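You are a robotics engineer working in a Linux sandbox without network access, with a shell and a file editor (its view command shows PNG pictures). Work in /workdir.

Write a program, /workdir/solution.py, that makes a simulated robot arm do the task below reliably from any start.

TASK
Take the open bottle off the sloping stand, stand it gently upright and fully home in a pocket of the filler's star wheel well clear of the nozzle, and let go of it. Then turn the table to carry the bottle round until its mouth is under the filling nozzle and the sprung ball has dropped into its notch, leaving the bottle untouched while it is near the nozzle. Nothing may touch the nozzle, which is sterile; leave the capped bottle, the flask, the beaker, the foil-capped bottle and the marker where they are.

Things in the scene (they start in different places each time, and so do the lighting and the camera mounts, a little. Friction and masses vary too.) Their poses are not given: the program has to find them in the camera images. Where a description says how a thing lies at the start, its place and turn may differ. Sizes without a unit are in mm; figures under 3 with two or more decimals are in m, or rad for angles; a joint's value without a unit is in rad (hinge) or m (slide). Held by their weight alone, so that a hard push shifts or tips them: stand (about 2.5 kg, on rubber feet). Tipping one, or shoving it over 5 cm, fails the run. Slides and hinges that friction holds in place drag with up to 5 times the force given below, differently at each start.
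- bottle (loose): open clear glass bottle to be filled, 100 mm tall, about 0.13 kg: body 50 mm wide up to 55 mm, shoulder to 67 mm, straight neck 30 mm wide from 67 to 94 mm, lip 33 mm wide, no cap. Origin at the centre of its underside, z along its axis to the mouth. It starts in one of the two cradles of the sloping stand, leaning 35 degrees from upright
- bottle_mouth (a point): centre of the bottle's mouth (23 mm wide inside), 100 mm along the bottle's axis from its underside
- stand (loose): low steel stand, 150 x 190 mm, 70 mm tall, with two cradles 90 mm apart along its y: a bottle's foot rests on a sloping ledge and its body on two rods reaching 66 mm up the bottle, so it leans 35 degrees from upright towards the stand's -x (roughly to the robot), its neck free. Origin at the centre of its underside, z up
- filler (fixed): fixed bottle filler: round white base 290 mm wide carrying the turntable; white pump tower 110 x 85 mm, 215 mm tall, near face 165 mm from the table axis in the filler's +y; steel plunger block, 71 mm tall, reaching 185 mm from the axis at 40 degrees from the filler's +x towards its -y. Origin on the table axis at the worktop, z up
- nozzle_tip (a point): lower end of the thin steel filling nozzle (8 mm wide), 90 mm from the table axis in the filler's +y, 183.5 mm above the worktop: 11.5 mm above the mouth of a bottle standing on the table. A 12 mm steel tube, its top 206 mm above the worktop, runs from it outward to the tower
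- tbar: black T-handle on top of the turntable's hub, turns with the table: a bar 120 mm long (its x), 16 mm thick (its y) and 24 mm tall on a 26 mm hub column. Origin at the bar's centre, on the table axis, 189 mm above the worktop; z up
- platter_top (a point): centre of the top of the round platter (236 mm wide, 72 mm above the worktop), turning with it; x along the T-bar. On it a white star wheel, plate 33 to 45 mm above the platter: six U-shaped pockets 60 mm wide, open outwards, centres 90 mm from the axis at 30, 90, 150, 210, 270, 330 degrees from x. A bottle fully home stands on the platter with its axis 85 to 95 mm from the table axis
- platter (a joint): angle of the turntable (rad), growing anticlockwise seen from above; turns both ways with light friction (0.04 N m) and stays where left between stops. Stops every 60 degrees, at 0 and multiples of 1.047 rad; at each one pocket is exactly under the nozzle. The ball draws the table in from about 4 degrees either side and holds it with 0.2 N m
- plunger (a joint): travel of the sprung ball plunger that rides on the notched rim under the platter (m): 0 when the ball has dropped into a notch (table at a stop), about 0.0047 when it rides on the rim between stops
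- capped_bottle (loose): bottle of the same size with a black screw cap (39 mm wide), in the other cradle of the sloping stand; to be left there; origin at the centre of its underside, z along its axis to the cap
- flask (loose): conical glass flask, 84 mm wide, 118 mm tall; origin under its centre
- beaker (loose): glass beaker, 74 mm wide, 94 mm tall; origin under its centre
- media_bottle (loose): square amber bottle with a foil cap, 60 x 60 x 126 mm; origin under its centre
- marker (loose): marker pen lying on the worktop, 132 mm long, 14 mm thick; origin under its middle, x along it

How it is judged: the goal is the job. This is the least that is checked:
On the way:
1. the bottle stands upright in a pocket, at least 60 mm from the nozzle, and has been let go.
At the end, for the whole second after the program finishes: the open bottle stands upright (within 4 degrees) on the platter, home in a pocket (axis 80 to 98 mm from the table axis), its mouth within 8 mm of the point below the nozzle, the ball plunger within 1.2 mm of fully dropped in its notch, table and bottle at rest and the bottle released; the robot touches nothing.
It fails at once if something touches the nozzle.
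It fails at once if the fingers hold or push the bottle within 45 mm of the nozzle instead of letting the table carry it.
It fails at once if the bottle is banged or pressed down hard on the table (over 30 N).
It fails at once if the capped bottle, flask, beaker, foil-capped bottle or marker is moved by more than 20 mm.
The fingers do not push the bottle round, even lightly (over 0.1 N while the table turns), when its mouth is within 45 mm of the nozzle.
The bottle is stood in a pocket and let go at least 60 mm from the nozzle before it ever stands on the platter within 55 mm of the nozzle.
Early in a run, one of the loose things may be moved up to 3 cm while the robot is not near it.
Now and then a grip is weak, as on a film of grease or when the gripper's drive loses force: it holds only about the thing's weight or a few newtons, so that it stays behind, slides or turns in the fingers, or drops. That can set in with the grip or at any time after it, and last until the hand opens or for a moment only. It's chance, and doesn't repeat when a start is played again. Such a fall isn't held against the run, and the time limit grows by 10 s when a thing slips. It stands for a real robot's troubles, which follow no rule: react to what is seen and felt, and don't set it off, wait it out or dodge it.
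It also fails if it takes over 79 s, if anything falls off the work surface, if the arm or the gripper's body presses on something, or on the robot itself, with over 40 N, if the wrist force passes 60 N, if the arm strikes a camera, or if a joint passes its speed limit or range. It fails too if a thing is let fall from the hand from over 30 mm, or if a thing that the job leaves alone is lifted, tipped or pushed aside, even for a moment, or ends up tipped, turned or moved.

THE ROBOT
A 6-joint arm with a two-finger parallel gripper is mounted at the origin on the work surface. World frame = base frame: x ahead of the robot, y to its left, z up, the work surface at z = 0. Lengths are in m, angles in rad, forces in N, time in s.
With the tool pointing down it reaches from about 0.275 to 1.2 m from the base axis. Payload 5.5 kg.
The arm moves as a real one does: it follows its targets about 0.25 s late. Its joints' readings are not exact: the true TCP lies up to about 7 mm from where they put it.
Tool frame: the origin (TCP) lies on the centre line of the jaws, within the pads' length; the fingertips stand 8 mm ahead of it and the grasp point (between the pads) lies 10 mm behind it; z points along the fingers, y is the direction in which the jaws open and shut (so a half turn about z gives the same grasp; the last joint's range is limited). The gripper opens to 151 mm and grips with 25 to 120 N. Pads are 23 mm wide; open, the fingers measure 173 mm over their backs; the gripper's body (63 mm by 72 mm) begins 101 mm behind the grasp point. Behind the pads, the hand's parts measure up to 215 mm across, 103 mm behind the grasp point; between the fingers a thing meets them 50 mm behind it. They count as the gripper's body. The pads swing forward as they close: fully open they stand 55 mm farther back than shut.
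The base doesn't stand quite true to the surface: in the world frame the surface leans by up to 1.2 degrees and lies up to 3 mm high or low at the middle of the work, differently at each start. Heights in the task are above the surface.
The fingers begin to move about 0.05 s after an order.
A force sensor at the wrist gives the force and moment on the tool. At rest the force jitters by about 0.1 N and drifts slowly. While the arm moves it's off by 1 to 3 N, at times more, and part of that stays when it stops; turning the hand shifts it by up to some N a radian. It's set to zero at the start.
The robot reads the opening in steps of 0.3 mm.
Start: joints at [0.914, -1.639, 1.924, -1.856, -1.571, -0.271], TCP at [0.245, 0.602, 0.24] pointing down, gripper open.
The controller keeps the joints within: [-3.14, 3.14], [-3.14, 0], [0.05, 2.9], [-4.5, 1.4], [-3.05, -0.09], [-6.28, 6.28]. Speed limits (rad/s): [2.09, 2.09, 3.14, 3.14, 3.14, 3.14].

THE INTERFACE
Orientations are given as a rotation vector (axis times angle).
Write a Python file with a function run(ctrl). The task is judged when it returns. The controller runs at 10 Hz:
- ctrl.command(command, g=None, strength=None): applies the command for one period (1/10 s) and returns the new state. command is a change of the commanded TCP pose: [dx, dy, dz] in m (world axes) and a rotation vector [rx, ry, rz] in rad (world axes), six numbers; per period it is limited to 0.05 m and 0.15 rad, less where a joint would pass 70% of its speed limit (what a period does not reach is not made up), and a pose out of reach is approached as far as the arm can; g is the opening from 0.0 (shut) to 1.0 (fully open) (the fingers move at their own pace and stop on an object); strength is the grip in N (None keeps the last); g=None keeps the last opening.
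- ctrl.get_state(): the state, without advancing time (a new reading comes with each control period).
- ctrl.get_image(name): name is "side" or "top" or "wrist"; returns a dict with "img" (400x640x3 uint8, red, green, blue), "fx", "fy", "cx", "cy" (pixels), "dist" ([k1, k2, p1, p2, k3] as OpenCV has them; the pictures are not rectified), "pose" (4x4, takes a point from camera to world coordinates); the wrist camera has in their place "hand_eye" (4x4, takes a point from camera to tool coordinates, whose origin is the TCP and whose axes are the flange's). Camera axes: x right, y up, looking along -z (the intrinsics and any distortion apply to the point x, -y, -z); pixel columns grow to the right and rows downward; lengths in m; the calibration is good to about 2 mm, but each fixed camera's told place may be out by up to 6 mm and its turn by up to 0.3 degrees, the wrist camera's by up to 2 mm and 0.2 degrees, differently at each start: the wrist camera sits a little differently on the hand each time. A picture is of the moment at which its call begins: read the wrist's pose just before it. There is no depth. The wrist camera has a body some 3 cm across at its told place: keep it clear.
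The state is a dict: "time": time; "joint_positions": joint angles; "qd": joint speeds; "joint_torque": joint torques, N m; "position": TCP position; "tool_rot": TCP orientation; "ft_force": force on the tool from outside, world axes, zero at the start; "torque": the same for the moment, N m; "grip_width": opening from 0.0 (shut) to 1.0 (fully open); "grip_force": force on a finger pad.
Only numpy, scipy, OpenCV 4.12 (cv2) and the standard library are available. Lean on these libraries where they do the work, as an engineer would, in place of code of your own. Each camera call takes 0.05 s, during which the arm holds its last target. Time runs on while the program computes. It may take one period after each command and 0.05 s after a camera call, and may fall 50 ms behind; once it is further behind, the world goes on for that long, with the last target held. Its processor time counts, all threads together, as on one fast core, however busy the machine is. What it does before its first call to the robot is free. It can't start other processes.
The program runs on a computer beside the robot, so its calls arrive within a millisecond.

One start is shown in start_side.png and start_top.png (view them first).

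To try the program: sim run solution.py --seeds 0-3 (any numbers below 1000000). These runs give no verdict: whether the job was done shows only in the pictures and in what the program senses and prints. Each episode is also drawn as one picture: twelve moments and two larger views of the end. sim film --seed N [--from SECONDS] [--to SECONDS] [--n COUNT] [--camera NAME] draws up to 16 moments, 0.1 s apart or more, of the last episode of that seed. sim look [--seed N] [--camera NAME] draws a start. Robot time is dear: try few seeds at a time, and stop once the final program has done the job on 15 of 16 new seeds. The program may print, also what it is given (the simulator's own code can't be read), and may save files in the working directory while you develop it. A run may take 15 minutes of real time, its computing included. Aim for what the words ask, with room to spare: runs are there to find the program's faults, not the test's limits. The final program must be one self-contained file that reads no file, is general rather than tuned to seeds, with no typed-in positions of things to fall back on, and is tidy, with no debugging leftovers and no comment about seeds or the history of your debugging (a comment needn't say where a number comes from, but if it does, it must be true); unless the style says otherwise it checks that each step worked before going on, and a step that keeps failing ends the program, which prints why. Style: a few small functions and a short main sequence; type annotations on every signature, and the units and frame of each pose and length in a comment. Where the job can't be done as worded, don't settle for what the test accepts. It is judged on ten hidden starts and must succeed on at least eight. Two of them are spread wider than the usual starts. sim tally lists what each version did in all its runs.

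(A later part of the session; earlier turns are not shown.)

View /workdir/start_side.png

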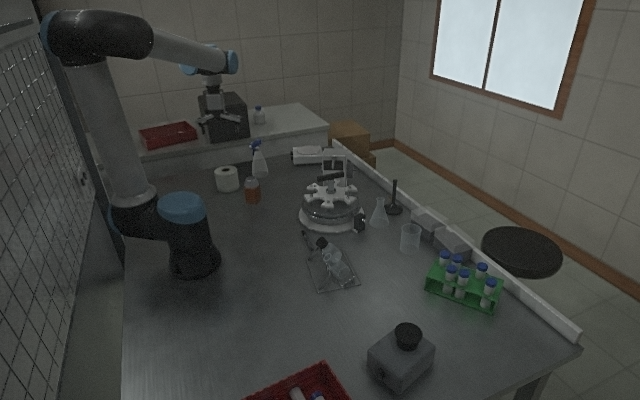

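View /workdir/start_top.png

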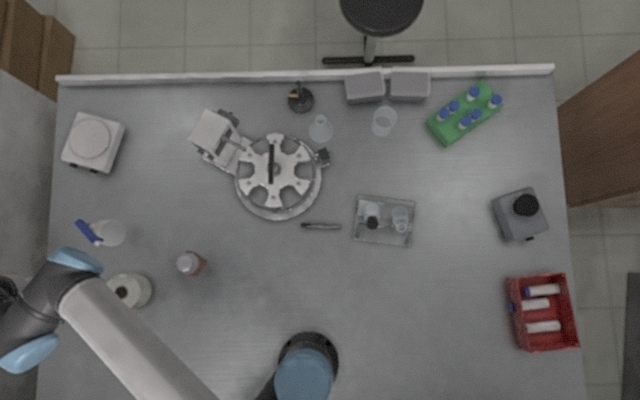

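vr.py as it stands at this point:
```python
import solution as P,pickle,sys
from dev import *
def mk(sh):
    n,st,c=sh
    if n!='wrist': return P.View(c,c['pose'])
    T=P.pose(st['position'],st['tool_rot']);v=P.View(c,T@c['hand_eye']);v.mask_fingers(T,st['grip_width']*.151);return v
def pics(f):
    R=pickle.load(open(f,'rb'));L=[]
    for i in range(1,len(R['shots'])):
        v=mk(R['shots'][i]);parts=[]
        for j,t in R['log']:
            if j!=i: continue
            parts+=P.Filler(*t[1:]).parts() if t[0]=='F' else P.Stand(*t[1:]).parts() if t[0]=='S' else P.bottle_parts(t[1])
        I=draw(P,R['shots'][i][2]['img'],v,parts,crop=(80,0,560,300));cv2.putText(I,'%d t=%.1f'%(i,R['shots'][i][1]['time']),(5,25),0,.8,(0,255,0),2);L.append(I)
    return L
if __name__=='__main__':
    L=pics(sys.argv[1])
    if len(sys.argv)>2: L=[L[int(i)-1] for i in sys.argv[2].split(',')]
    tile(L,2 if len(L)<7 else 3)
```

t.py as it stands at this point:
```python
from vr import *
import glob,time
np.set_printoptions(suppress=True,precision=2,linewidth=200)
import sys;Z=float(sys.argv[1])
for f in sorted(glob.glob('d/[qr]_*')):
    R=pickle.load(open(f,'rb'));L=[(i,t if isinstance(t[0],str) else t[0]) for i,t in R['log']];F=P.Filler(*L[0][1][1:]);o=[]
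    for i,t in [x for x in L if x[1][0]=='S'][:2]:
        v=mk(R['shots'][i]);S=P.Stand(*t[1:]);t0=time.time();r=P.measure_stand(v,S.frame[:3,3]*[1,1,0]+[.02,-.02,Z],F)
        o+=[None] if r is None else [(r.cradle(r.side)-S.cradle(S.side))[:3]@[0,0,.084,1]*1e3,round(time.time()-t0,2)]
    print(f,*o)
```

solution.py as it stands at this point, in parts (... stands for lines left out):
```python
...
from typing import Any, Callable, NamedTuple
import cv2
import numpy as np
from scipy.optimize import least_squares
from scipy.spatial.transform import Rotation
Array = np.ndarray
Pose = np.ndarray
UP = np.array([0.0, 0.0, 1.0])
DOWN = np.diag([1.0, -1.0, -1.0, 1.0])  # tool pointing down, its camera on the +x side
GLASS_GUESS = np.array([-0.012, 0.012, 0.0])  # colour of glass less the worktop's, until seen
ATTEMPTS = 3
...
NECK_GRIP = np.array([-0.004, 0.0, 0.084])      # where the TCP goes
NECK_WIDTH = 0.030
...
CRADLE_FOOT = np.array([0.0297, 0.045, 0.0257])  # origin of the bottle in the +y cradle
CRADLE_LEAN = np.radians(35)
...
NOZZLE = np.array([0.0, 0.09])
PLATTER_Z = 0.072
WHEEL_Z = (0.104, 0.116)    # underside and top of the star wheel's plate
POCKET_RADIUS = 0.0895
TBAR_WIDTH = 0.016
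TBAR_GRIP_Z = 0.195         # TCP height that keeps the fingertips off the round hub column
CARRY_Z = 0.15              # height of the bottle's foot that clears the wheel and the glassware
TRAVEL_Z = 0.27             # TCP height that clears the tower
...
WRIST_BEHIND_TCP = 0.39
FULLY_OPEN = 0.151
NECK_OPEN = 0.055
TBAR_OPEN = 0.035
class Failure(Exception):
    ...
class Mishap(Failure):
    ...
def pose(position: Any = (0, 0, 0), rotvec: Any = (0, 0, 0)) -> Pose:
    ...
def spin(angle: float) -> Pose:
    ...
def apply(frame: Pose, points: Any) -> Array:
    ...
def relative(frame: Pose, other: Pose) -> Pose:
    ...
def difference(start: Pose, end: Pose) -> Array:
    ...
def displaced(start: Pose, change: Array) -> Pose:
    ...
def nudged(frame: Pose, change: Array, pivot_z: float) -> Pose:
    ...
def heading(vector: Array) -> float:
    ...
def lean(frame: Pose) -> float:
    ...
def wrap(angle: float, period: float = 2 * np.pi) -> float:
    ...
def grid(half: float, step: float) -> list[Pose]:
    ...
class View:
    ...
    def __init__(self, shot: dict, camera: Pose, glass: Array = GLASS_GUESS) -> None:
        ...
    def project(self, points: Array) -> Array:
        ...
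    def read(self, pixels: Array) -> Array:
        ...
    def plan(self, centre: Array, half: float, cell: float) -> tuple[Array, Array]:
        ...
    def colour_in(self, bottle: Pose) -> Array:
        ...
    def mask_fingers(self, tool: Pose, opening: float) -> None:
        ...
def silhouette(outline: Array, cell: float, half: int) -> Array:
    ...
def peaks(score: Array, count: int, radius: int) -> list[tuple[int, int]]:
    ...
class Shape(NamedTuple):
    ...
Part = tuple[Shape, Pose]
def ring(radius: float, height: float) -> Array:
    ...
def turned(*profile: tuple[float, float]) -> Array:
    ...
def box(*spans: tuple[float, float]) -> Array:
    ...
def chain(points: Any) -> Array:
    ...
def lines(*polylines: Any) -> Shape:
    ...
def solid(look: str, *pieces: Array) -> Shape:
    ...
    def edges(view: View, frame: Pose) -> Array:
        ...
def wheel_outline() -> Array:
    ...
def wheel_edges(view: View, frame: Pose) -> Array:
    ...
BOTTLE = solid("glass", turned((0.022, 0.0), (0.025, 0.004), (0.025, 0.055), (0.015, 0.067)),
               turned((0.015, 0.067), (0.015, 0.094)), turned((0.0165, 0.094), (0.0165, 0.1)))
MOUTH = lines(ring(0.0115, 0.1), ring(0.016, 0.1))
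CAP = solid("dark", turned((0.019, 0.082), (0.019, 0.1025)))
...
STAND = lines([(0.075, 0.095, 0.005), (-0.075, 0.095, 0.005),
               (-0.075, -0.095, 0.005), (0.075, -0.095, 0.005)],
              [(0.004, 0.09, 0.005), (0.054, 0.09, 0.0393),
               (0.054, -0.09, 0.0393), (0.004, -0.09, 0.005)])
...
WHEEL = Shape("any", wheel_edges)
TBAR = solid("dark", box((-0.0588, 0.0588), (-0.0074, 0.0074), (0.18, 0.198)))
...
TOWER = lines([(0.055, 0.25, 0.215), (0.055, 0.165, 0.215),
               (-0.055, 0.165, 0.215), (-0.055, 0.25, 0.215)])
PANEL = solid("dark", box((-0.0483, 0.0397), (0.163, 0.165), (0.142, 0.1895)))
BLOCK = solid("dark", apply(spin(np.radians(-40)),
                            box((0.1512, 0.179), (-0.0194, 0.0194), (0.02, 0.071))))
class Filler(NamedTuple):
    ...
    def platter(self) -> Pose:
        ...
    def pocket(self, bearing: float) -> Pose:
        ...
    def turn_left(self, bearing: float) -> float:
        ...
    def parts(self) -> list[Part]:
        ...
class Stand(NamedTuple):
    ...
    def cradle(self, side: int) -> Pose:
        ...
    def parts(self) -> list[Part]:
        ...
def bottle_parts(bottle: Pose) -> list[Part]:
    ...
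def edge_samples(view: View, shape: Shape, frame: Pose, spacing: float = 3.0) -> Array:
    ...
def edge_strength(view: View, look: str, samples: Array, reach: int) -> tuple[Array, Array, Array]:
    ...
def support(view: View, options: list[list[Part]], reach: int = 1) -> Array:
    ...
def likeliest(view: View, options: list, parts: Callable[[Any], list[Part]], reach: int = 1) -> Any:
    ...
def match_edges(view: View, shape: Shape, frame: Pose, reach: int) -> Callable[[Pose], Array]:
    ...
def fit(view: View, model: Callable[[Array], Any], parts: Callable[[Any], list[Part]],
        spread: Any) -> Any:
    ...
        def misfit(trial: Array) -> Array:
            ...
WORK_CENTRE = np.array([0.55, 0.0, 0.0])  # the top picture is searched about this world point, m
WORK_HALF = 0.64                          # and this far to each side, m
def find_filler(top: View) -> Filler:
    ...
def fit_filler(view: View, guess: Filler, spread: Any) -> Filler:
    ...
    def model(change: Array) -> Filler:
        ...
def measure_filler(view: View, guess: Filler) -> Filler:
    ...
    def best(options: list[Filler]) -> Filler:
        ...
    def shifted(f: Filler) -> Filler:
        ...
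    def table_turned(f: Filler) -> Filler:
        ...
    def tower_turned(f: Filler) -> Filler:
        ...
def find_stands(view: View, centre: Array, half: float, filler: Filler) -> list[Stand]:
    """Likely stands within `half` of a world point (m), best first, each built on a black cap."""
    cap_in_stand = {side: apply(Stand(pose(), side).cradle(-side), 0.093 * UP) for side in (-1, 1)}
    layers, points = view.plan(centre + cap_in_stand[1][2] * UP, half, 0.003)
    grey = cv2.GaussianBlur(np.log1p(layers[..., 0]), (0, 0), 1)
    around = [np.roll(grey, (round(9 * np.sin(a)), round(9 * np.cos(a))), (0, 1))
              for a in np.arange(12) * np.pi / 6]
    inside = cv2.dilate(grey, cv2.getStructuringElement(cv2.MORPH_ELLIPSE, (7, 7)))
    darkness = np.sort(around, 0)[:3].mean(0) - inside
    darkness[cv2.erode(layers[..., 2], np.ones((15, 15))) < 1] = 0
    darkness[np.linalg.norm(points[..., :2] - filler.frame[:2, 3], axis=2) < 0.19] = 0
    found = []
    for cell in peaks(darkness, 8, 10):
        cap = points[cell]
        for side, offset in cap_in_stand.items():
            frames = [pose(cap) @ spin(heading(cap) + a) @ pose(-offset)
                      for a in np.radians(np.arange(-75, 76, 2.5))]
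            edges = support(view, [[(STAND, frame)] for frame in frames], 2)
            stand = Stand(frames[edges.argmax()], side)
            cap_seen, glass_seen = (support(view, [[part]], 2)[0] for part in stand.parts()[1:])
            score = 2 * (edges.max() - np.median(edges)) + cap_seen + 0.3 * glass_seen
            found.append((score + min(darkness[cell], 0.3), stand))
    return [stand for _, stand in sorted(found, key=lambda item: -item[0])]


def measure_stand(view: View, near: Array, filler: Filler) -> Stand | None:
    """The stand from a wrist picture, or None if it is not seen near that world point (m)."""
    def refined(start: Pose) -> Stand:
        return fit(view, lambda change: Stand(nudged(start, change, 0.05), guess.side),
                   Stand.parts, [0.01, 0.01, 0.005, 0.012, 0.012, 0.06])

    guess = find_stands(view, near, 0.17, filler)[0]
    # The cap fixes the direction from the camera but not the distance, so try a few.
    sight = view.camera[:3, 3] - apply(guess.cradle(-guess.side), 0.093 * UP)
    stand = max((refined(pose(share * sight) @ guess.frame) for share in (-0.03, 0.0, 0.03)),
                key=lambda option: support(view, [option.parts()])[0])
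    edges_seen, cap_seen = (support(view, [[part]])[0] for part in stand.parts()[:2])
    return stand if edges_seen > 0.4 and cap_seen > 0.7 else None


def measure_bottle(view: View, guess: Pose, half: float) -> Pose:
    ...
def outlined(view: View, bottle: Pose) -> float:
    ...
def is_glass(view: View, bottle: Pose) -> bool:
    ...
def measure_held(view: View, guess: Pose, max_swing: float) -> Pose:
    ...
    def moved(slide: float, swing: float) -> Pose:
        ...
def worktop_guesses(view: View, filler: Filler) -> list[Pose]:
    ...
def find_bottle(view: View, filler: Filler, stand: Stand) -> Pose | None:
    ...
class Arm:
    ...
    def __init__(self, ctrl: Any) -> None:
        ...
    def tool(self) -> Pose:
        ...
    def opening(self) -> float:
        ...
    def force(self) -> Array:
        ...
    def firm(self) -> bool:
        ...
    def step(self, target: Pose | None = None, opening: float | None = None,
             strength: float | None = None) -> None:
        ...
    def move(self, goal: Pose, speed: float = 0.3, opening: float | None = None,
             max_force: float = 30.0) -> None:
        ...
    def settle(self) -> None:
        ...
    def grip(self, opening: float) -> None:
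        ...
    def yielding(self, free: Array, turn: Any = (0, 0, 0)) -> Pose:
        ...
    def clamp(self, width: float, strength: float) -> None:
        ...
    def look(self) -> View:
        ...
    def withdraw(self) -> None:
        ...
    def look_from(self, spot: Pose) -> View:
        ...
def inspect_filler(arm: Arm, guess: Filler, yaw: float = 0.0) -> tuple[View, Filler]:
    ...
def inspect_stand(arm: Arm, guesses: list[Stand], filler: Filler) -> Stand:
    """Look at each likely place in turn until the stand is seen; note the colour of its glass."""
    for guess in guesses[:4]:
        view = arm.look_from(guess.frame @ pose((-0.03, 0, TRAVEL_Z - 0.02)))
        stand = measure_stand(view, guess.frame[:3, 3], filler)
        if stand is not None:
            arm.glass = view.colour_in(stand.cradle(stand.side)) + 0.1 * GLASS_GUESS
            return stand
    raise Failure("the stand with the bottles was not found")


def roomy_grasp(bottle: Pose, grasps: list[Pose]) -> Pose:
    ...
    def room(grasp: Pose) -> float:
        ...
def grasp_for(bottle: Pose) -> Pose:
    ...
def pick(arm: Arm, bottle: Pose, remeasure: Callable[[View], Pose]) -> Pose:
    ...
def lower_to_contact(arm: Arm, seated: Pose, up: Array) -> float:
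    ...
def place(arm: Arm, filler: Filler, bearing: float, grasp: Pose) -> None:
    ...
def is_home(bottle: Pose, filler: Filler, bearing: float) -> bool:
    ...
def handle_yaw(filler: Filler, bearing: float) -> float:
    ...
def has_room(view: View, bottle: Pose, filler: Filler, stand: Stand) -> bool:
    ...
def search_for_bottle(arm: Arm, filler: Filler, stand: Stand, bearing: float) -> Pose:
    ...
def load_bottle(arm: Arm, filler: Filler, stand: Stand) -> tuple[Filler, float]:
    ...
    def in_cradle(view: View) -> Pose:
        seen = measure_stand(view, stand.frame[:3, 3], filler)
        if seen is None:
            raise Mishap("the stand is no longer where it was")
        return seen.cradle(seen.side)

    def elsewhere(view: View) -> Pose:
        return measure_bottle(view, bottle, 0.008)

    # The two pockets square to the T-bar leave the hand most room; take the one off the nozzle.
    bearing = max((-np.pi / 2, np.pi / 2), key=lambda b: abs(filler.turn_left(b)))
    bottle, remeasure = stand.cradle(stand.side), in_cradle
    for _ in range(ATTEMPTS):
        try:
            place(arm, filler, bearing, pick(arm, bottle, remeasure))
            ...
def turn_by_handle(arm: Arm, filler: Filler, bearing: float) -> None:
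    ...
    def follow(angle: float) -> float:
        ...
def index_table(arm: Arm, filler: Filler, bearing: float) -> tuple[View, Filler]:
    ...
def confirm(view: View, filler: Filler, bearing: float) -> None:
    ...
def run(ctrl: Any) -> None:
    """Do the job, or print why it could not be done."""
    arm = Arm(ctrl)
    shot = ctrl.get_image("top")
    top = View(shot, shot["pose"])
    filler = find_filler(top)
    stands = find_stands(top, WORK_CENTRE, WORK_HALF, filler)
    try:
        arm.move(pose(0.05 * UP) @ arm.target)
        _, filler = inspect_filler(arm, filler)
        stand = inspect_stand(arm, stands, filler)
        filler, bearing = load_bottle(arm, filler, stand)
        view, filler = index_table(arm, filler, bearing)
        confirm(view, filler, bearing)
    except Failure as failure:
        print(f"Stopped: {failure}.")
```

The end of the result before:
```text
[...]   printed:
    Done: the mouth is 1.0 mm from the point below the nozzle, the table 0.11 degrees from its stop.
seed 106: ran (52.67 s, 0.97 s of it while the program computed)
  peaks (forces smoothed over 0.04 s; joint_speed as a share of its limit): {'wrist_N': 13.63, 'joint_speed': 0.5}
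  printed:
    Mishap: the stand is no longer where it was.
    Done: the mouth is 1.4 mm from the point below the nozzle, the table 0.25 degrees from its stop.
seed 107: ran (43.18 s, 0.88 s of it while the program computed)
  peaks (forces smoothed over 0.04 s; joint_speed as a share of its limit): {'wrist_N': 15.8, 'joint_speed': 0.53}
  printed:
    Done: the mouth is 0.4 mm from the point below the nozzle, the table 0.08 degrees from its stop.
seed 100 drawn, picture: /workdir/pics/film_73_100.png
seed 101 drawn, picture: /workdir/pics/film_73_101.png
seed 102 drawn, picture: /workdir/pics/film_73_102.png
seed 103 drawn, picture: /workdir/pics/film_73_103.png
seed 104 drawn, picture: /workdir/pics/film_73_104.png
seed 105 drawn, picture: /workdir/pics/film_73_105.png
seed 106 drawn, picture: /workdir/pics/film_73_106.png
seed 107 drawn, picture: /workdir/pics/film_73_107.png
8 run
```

```bash
cd /workdir; (sed 's/        view, filler = index_table(arm, filler, bearing)/        return/; s/            place(arm, filler, bearing, pick(arm, bottle, remeasure))/            pick(arm, bottle, remeasure); raise Failure("dev")/; s/^    return stand if edges_seen > 0.4 and cap_seen > 0.7 else None/    print(edges_seen,cap_seen,_show(stand.frame),stand.side);_log("S",stand.frame,stand.side)\n&/' solution.py; echo "DROP=(-1,4)"; cat wrap.py) > tryA.py; sim run tryA.py --seeds 106 | tee log.txt | cut -c1-160; python3 vr.py $(grep -o 'd/q_.*pkl' log.txt)
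```

View /workdir/m.png

View /workdir/pics/film_73_106.png

```text
seed 106: ran (20.09 s, 0.84 s of it while the program computed)
  peaks (forces smoothed over 0.04 s; joint_speed as a share of its limit): {'wrist_N': 12.58, 'joint_speed': 0.38}
  printed:
    3.7 F [643.2  44.1   8.7] [-20.7  -1.    1.1] ang 47.52 [0.76 0.89 0.59 0.62]
    0.6981405133139018 0.9899841049757216 [ 508.2 -301.9    1.7] [-28.8  -1.3   0.8] -1
    5.7 S [ 508.2 -301.9    1.7] [-28.8  -1.3   0.8] -1 [0.7  0.99 0.81]
    0.3973689603050741 0.07475101860342187 [ 512.6 -306.5   -8. ] [-34.8  -0.4  -0.3] -1
    S none
    Mishap: the stand is no longer where it was.
    10.3 bottle [ 511.7 -354.6   27.9] [-28.7 -36.3   1.1] vs guess [-0.2  0.9  0.8] [0.69 0.41]
    10.3 bottle [ 523.7 -364.6   26.3] [-31.8 -90.   -1.4] vs guess [-0.1 -0.7 -2.1] [0.46 0.39]
    10.3 bottle [ 476.  -336.2    1.4] [-110.6    0.1    0.2] vs guess [ -1.6 -10.2   0. ] [0.49 0.55]
    12.7 bottle [ 511.3 -356.1   27.7] [-29.4 -36.1   1.1] vs guess [ 0.2 -1.5 -0.3] [0.75 0.42]
    18.7 held [-0.5 -0.2 -0.5] [-0.   0.4 -0. ] [0.49 0.39]
    Stopped: dev.
    d/q_26702802.pkl
seed 106 drawn, picture: /workdir/pics/film_74_106.png
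1 run
```

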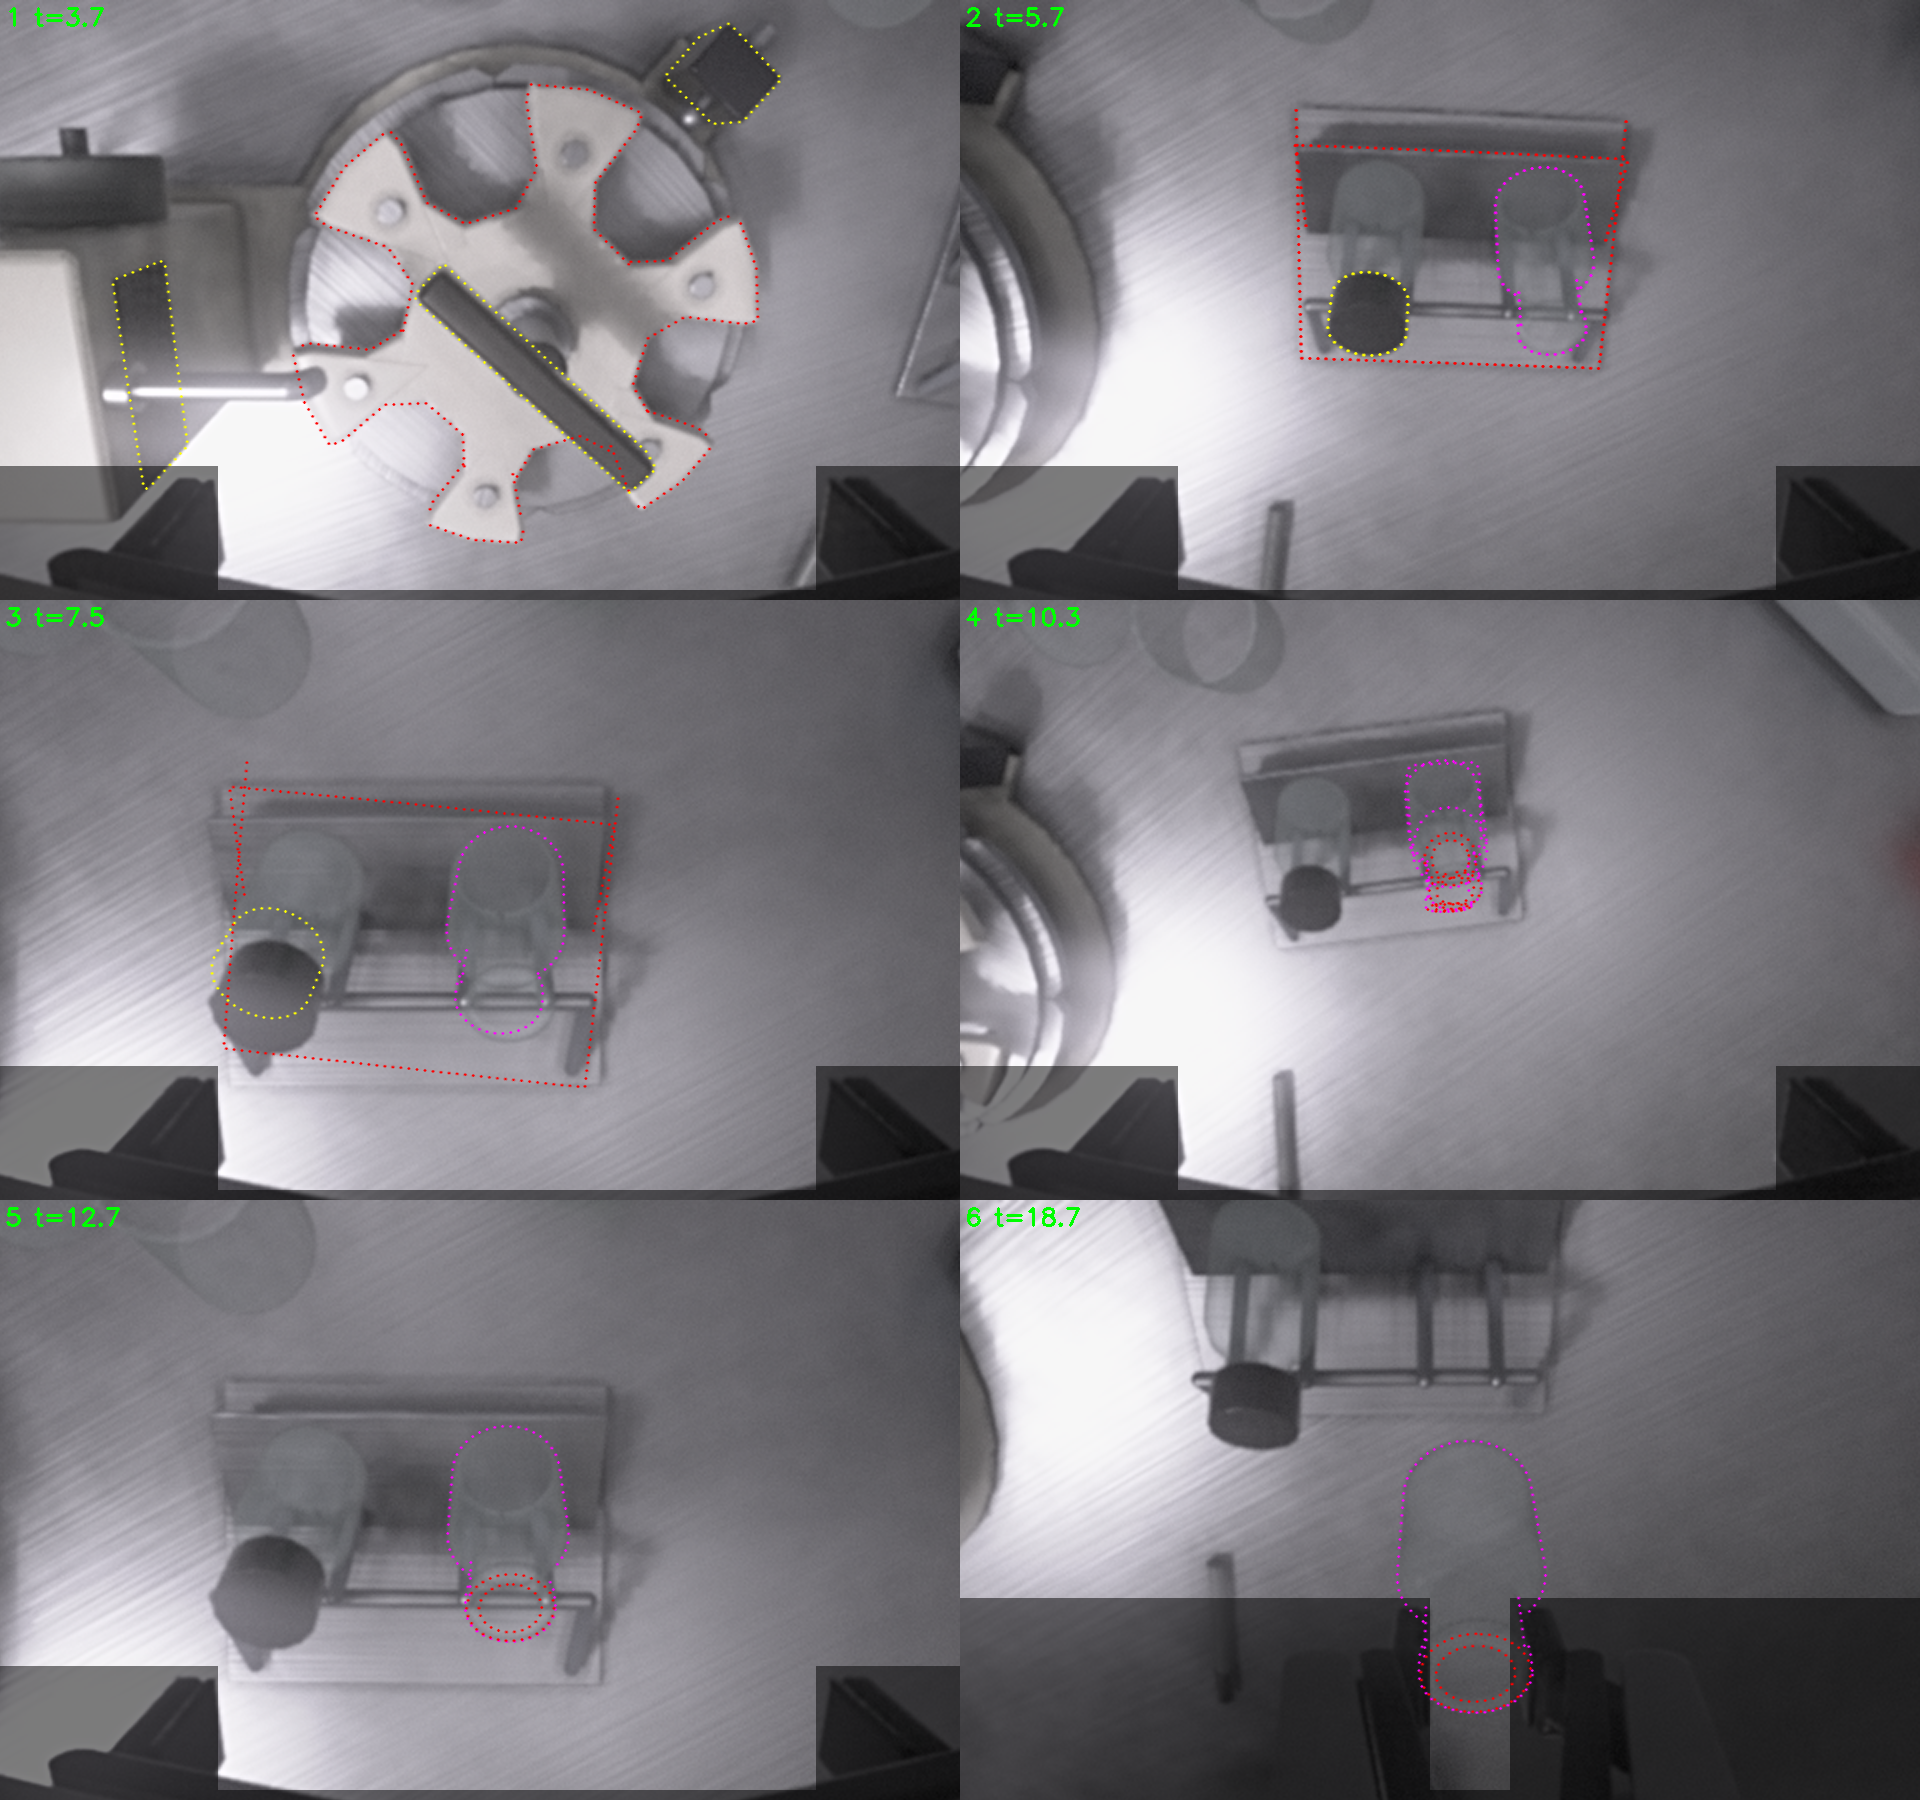

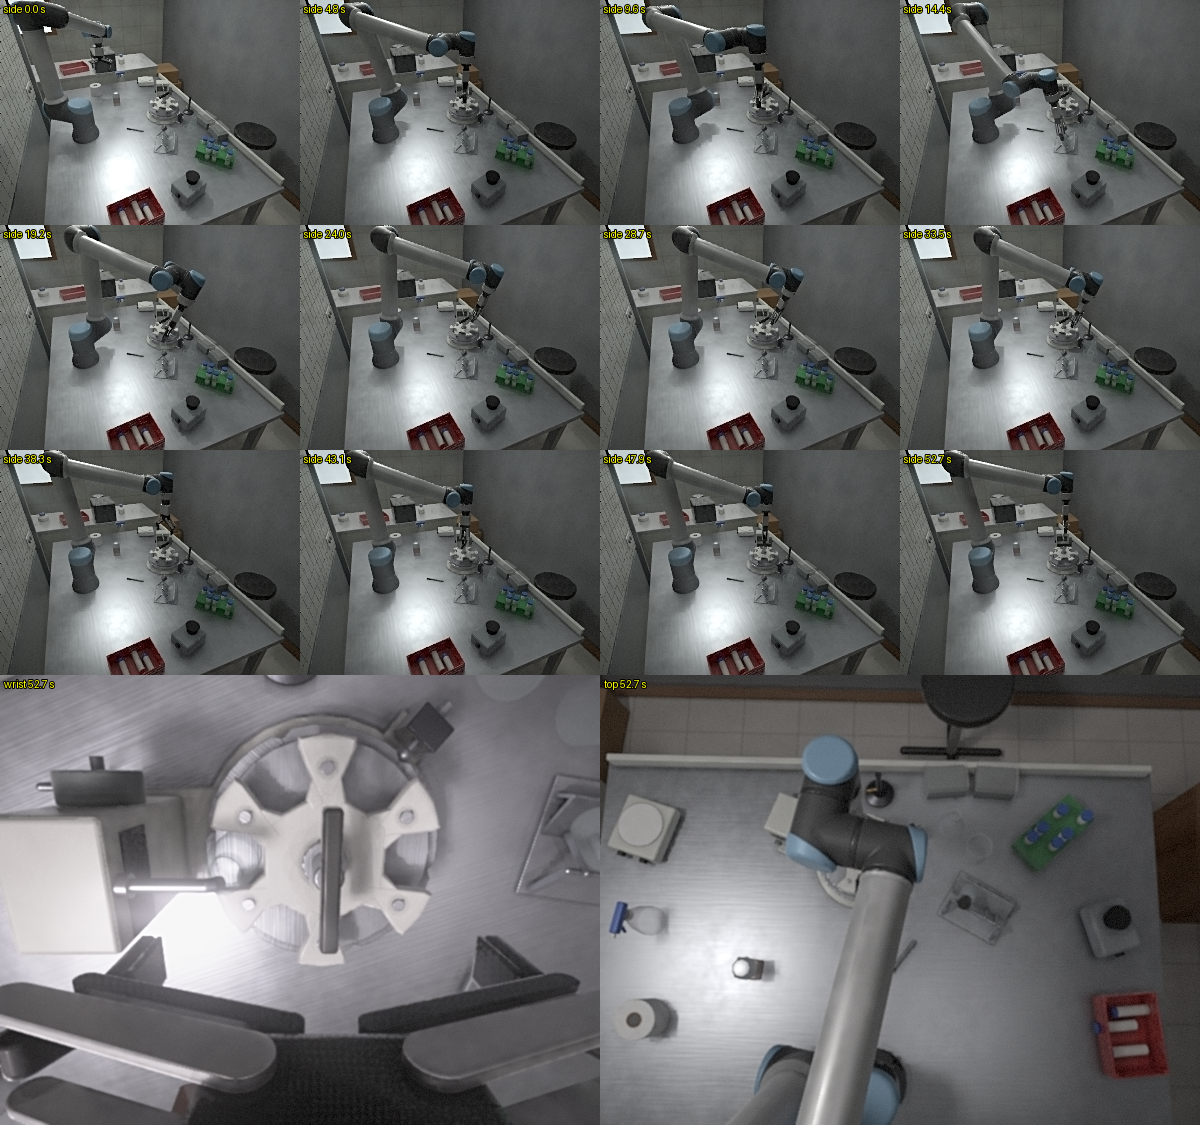

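```bash
cd /workdir; python3 - <<'E'
s=open('solution.py').read()
def cut(a,b,new):
    global s
    i=s.index(a);j=s.index(b,i);s=s[:i]+new+s[j:]
def rep(a,b):
    global s
    assert a in s,a
    s=s.replace(a,b)
rep('''        cap = points[cell]
''','''        facing = spin(heading(points[cell])) @ pose(rotvec=(0, -CRADLE_LEAN, 0)) @ pose(-0.093 * UP)
        cap = likeliest(view, [apply(shift, points[cell]) for shift in grid(0.012, 0.003)],
                        lambda centre: [(CAP, pose(centre) @ facing)])
''')
cut("def measure_stand(","    edges_seen, cap_seen",'''def measure_stand(view: View, last: Stand, filler: Filler) -> Stand | None:
    """The stand from a wrist picture, or None if it is not seen near where it last was."""
    def refined(start: Stand) -> Stand:
        return fit(view, lambda change: Stand(nudged(start.frame, change, 0.05), start.side),
                   Stand.parts, [0.01, 0.01, 0.005, 0.012, 0.012, 0.06])

    guess = find_stands(view, last.frame[:3, 3], 0.17, filler)[0]
    # The cap fixes the direction from the camera but not the distance, so try a few.
    sight = view.camera[:3, 3] - apply(guess.cradle(-guess.side), 0.093 * UP)
    starts = [Stand(pose(share * sight) @ guess.frame, guess.side) for share in (-0.03, 0.0, 0.03)]
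    stand = max(map(refined, [last, *starts]), key=lambda s: support(view, [s.parts()])[0])
''')
rep("measure_stand(view, guess.frame[:3, 3], filler)","measure_stand(view, guess, filler)")
rep("measure_stand(view, stand.frame[:3, 3], filler)","measure_stand(view, stand, filler)")
rep('"the stand is no longer where it was"','"the stand is not seen where it was"')
open('solution.py','w').write(s)
E
sed -i 's/r=P.measure_stand(v,S.frame\[:3,3\]\*\[1,1,0\]+\[.02,-.02,Z\],F)/r=P.measure_stand(v,P.Stand(P.pose((.02,-.02,Z-S.frame[2,3]))@S.frame,S.side),F)/' t.py; python3 t.py 0
for i in $(seq 200 235); do sim look --seed $i --camera top; done | grep -o '/workdir.*png' > looks.txt
cat > t2.py <<'E'
from vr import *
import re,glob
C=[pickle.load(open(f,'rb'))['top'] for f in re.findall(r'd/g_\S+',open('grab.log').read())]
from scipy.spatial.transform import Rotation as R
T=np.eye(4);T[:3,3]=np.mean([c['pose'][:3,3] for c in C],0);T[:3,:3]=R.from_matrix([c['pose'][:3,:3] for c in C]).mean().as_matrix()
L=[]
for f in open('looks.txt').read().split():
    c=dict(C[0]);c['img']=cv2.imread(f)[...,::-1].copy();v=P.View(c,T);F=P.find_filler(v);S=P.find_stands(v,P.WORK_CENTRE,P.WORK_HALF,F)
    L.append(draw(P,c['img'],v,F.parts()[1:]+[(P.TOWER,F.frame)]+S[0].parts(),1,(110,100,500,280)))
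tile(L,5)
E
python3 t2.py
```

View /workdir/m.png

```text
d/q_24123280.pkl [ 0.23 -0.04  0.29] 0.6 [-0.68 -0.88 -3.68] 0.64
d/q_25785697.pkl [-0.1   0.03  0.06] 0.4 [ 0.05  0.03 -0.01] 0.5
d/q_26149685.pkl [ 0.09 -0.02  0.29] 0.45 [ 0.23 -0.07 -0.27] 0.45
d/q_26613211.pkl [-0.23  0.17 -0.25] 0.65 [ 0.03  0.04 -0.09] 0.64
d/q_26702802.pkl [-0.01  0.    0.03] 0.52 [-0.01  0.    0.03] 0.55
d/q_27047419.pkl [-0.01 -0.01 -0.03] 0.54 [ 0.01 -0.    0.01] 0.58
d/q_27334783.pkl [ 0.03 -0.11 -1.92] 0.58 [ 0.07  0.11 -0.67] 0.57
d/q_27977693.pkl [-0.02  0.1  -0.17] 0.43 [-0.07 -0.1   0.06] 0.46
d/q_28437313.pkl [ 0.01 -0.    0.01] 0.4 [ 0.02  0.02 -0.1 ] 0.37
d/q_28566462.pkl [ 0.03 -0.    0.93] 0.38 [-0.02 -0.09  0.25] 0.42
d/q_28569343.pkl [-0.   -0.06 -0.3 ] 0.6 [ 0.   -0.02 -0.06] 0.6
d/q_30205209.pkl [0.03 0.1  0.35] 0.59 [-0.2  -0.    0.23] 0.64
d/r_27006841.pkl [ 0.07 -0.06 -0.19] 0.63 [-0.07 -0.33 -0.05] 0.54
d/r_29345362.pkl [-0.2  -0.02 -0.49] 0.49 [-0.04 -0.16 -0.14] 0.48
d/r_30379052.pkl [-0.18  0.09 -0.68] 0.48 [-0.34 -0.27  0.18] 0.47
d/r_31054757.pkl [-0.25  0.12 -0.42] 0.46 [-0.2   0.05  0.14] 0.47
```

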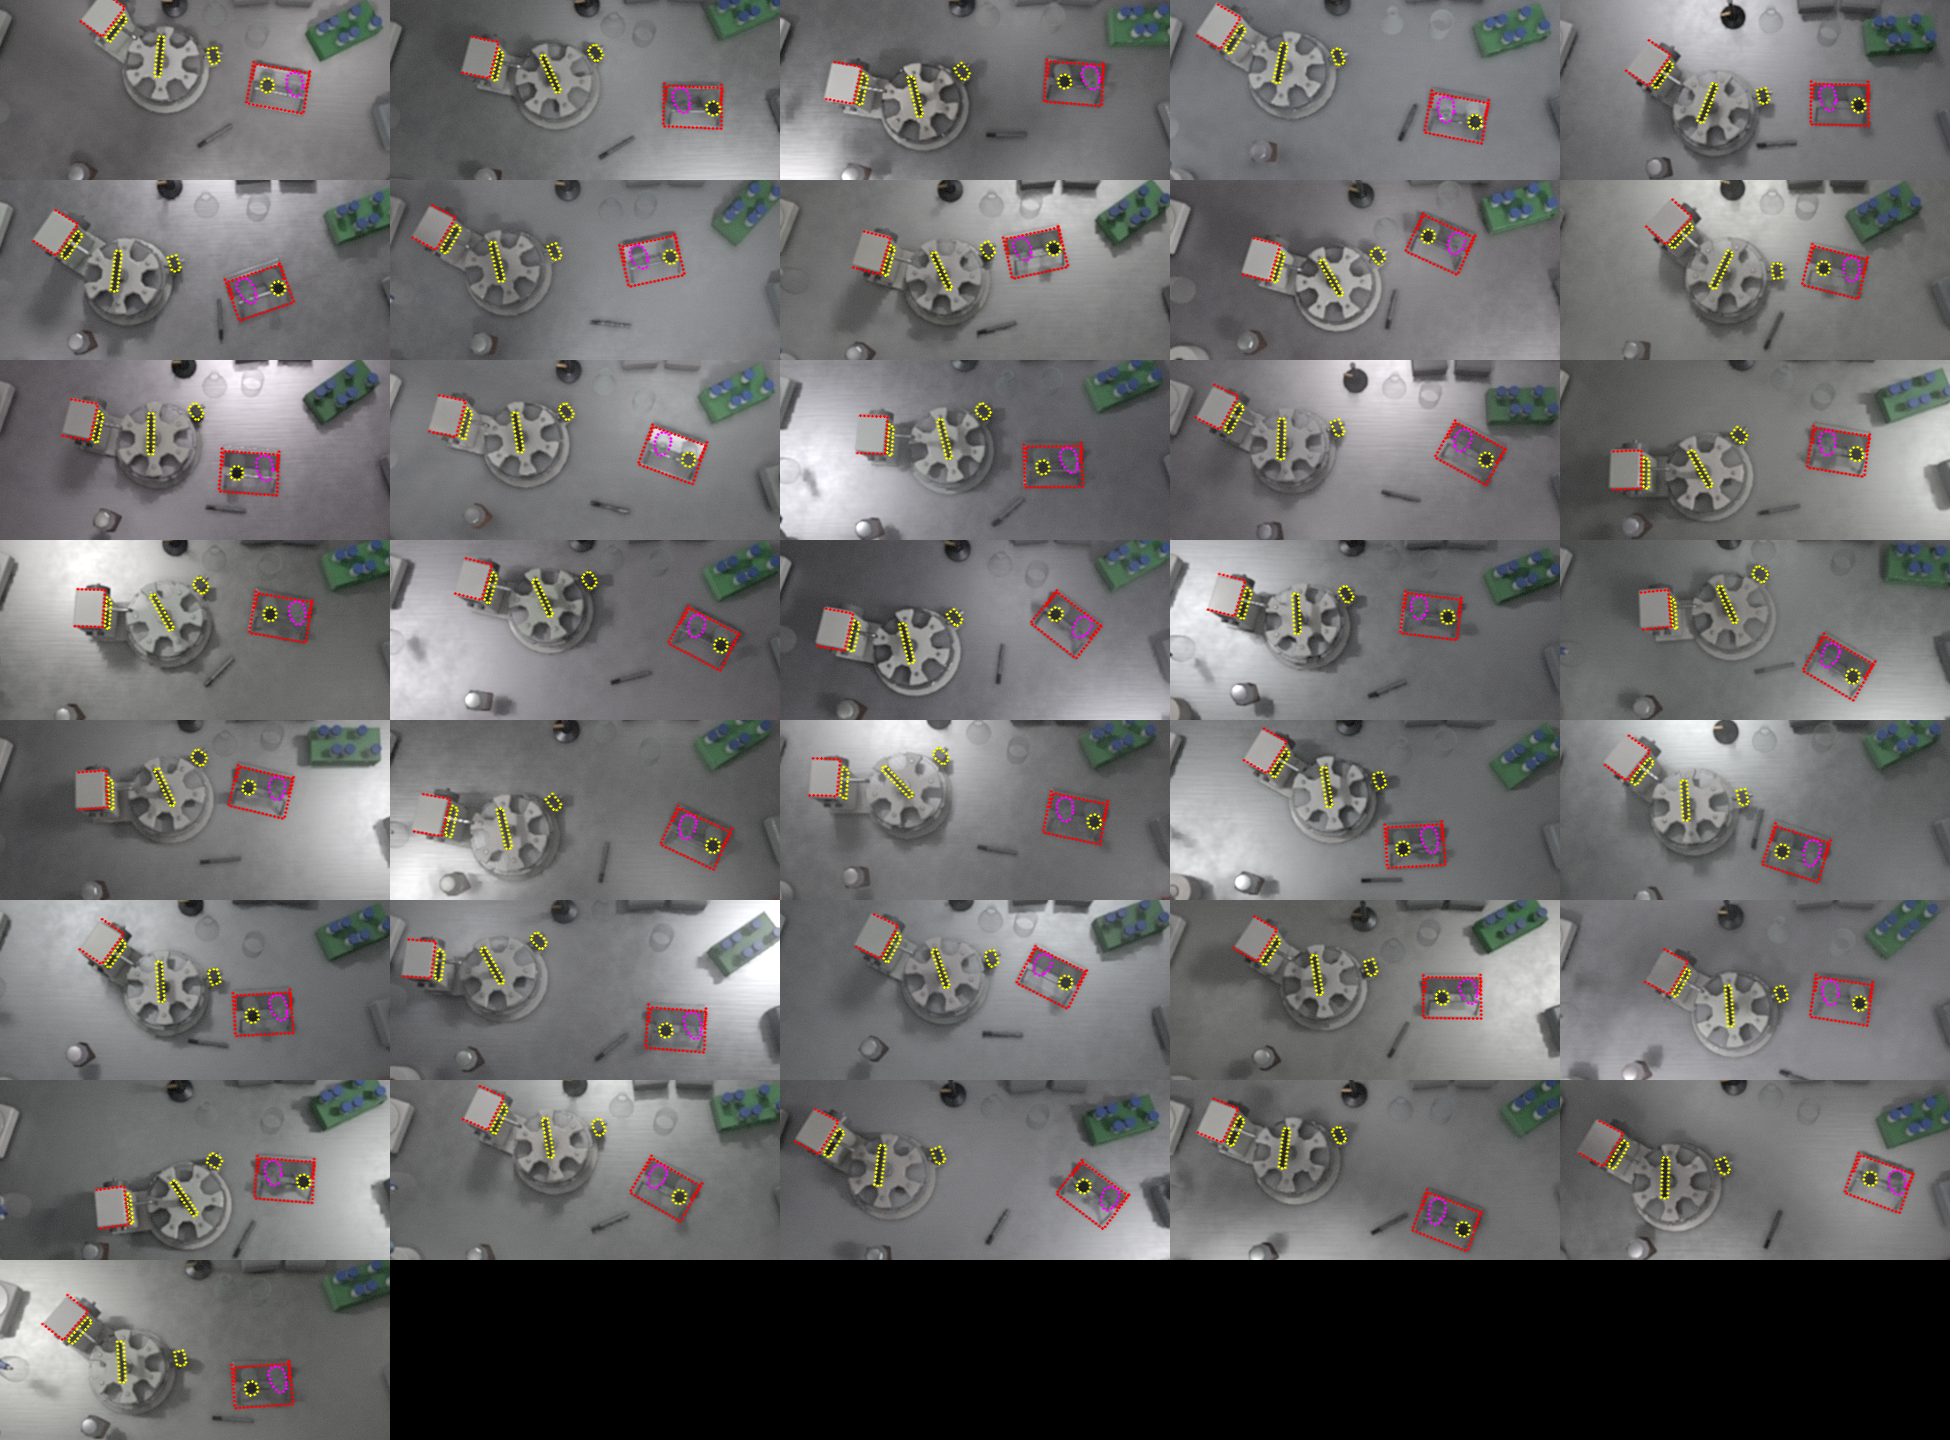

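```bash
cd /workdir; sed -i 's/axis=2) < 0.19\] = 0/axis=2) < 0.18] = 0/' solution.py; python3 - <<'E'
from vr import *
R=pickle.load(open('d/q_26702802.pkl','rb'));F=P.Filler(*R['log'][0][1][1:]);S=P.Stand(*R['log'][1][1][1:])
for off in (0,.025):
  r=P.measure_stand(mk(R['shots'][3]),P.Stand(P.pose((off,0,0))@S.frame,S.side),F);print(show(S.frame),r and show(r.frame))
E
awk 'length>100{print FILENAME":"NR": "length}' solution.py; sim run solution.py --seeds 300-307 | grep -v -E "drawn|printed" | cut -c1-170
```

```text
[ 508.2 -301.9    1.7] [-28.82  -1.29   0.85] [ 507.2 -301.7    1.3] [-28.69  -0.82   1.03]
[ 508.2 -301.9    1.7] [-28.82  -1.29   0.85] [ 507.2 -301.7    1.3] [-28.69  -0.82   1.02]
seed 300: ran (44.14 s, 1.24 s of it while the program computed)
  peaks (forces smoothed over 0.04 s; joint_speed as a share of its limit): {'wrist_N': 20.48, 'joint_speed': 0.54}
    Done: the mouth is 0.2 mm from the point below the nozzle, the table 0.14 degrees from its stop.
seed 301: ran (43.56 s, 1.16 s of it while the program computed)
  peaks (forces smoothed over 0.04 s; joint_speed as a share of its limit): {'wrist_N': 14.13, 'joint_speed': 0.5}
    Done: the mouth is 1.3 mm from the point below the nozzle, the table 0.11 degrees from its stop.
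seed 302: ran (44.33 s, 1.33 s of it while the program computed)
  peaks (forces smoothed over 0.04 s; joint_speed as a share of its limit): {'wrist_N': 17.36, 'joint_speed': 0.56}
    Done: the mouth is 0.4 mm from the point below the nozzle, the table 0.14 degrees from its stop.
seed 303: ran (43.57 s, 1.27 s of it while the program computed)
  peaks (forces smoothed over 0.04 s; joint_speed as a share of its limit): {'wrist_N': 18.16, 'joint_speed': 0.52}
    Done: the mouth is 0.9 mm from the point below the nozzle, the table 0.16 degrees from its stop.
seed 304: ran (44.72 s, 1.22 s of it while the program computed)
  peaks (forces smoothed over 0.04 s; joint_speed as a share of its limit): {'wrist_N': 14.66, 'joint_speed': 0.54}
    Done: the mouth is 2.7 mm from the point below the nozzle, the table 0.10 degrees from its stop.
seed 305: ran (45.43 s, 1.02 s of it while the program computed)
  peaks (forces smoothed over 0.04 s; joint_speed as a share of its limit): {'wrist_N': 17.12, 'joint_speed': 0.54}
    Done: the mouth is 0.5 mm from the point below the nozzle, the table 0.15 degrees from its stop.
seed 306: ran (42.92 s, 1.12 s of it while the program computed)
  peaks (forces smoothed over 0.04 s; joint_speed as a share of its limit): {'wrist_N': 18.26, 'joint_speed': 0.52}
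    Done: the mouth is 0.8 mm from the point below the nozzle, the table 0.15 degrees from its stop.
seed 307: ran (43.47 s, 1.37 s of it while the program computed)
  peaks (forces smoothed over 0.04 s; joint_speed as a share of its limit): {'wrist_N': 21.63, 'joint_speed': 0.53}
    Done: the mouth is 0.6 mm from the point below the nozzle, the table 0.12 degrees from its stop.
8 run
```

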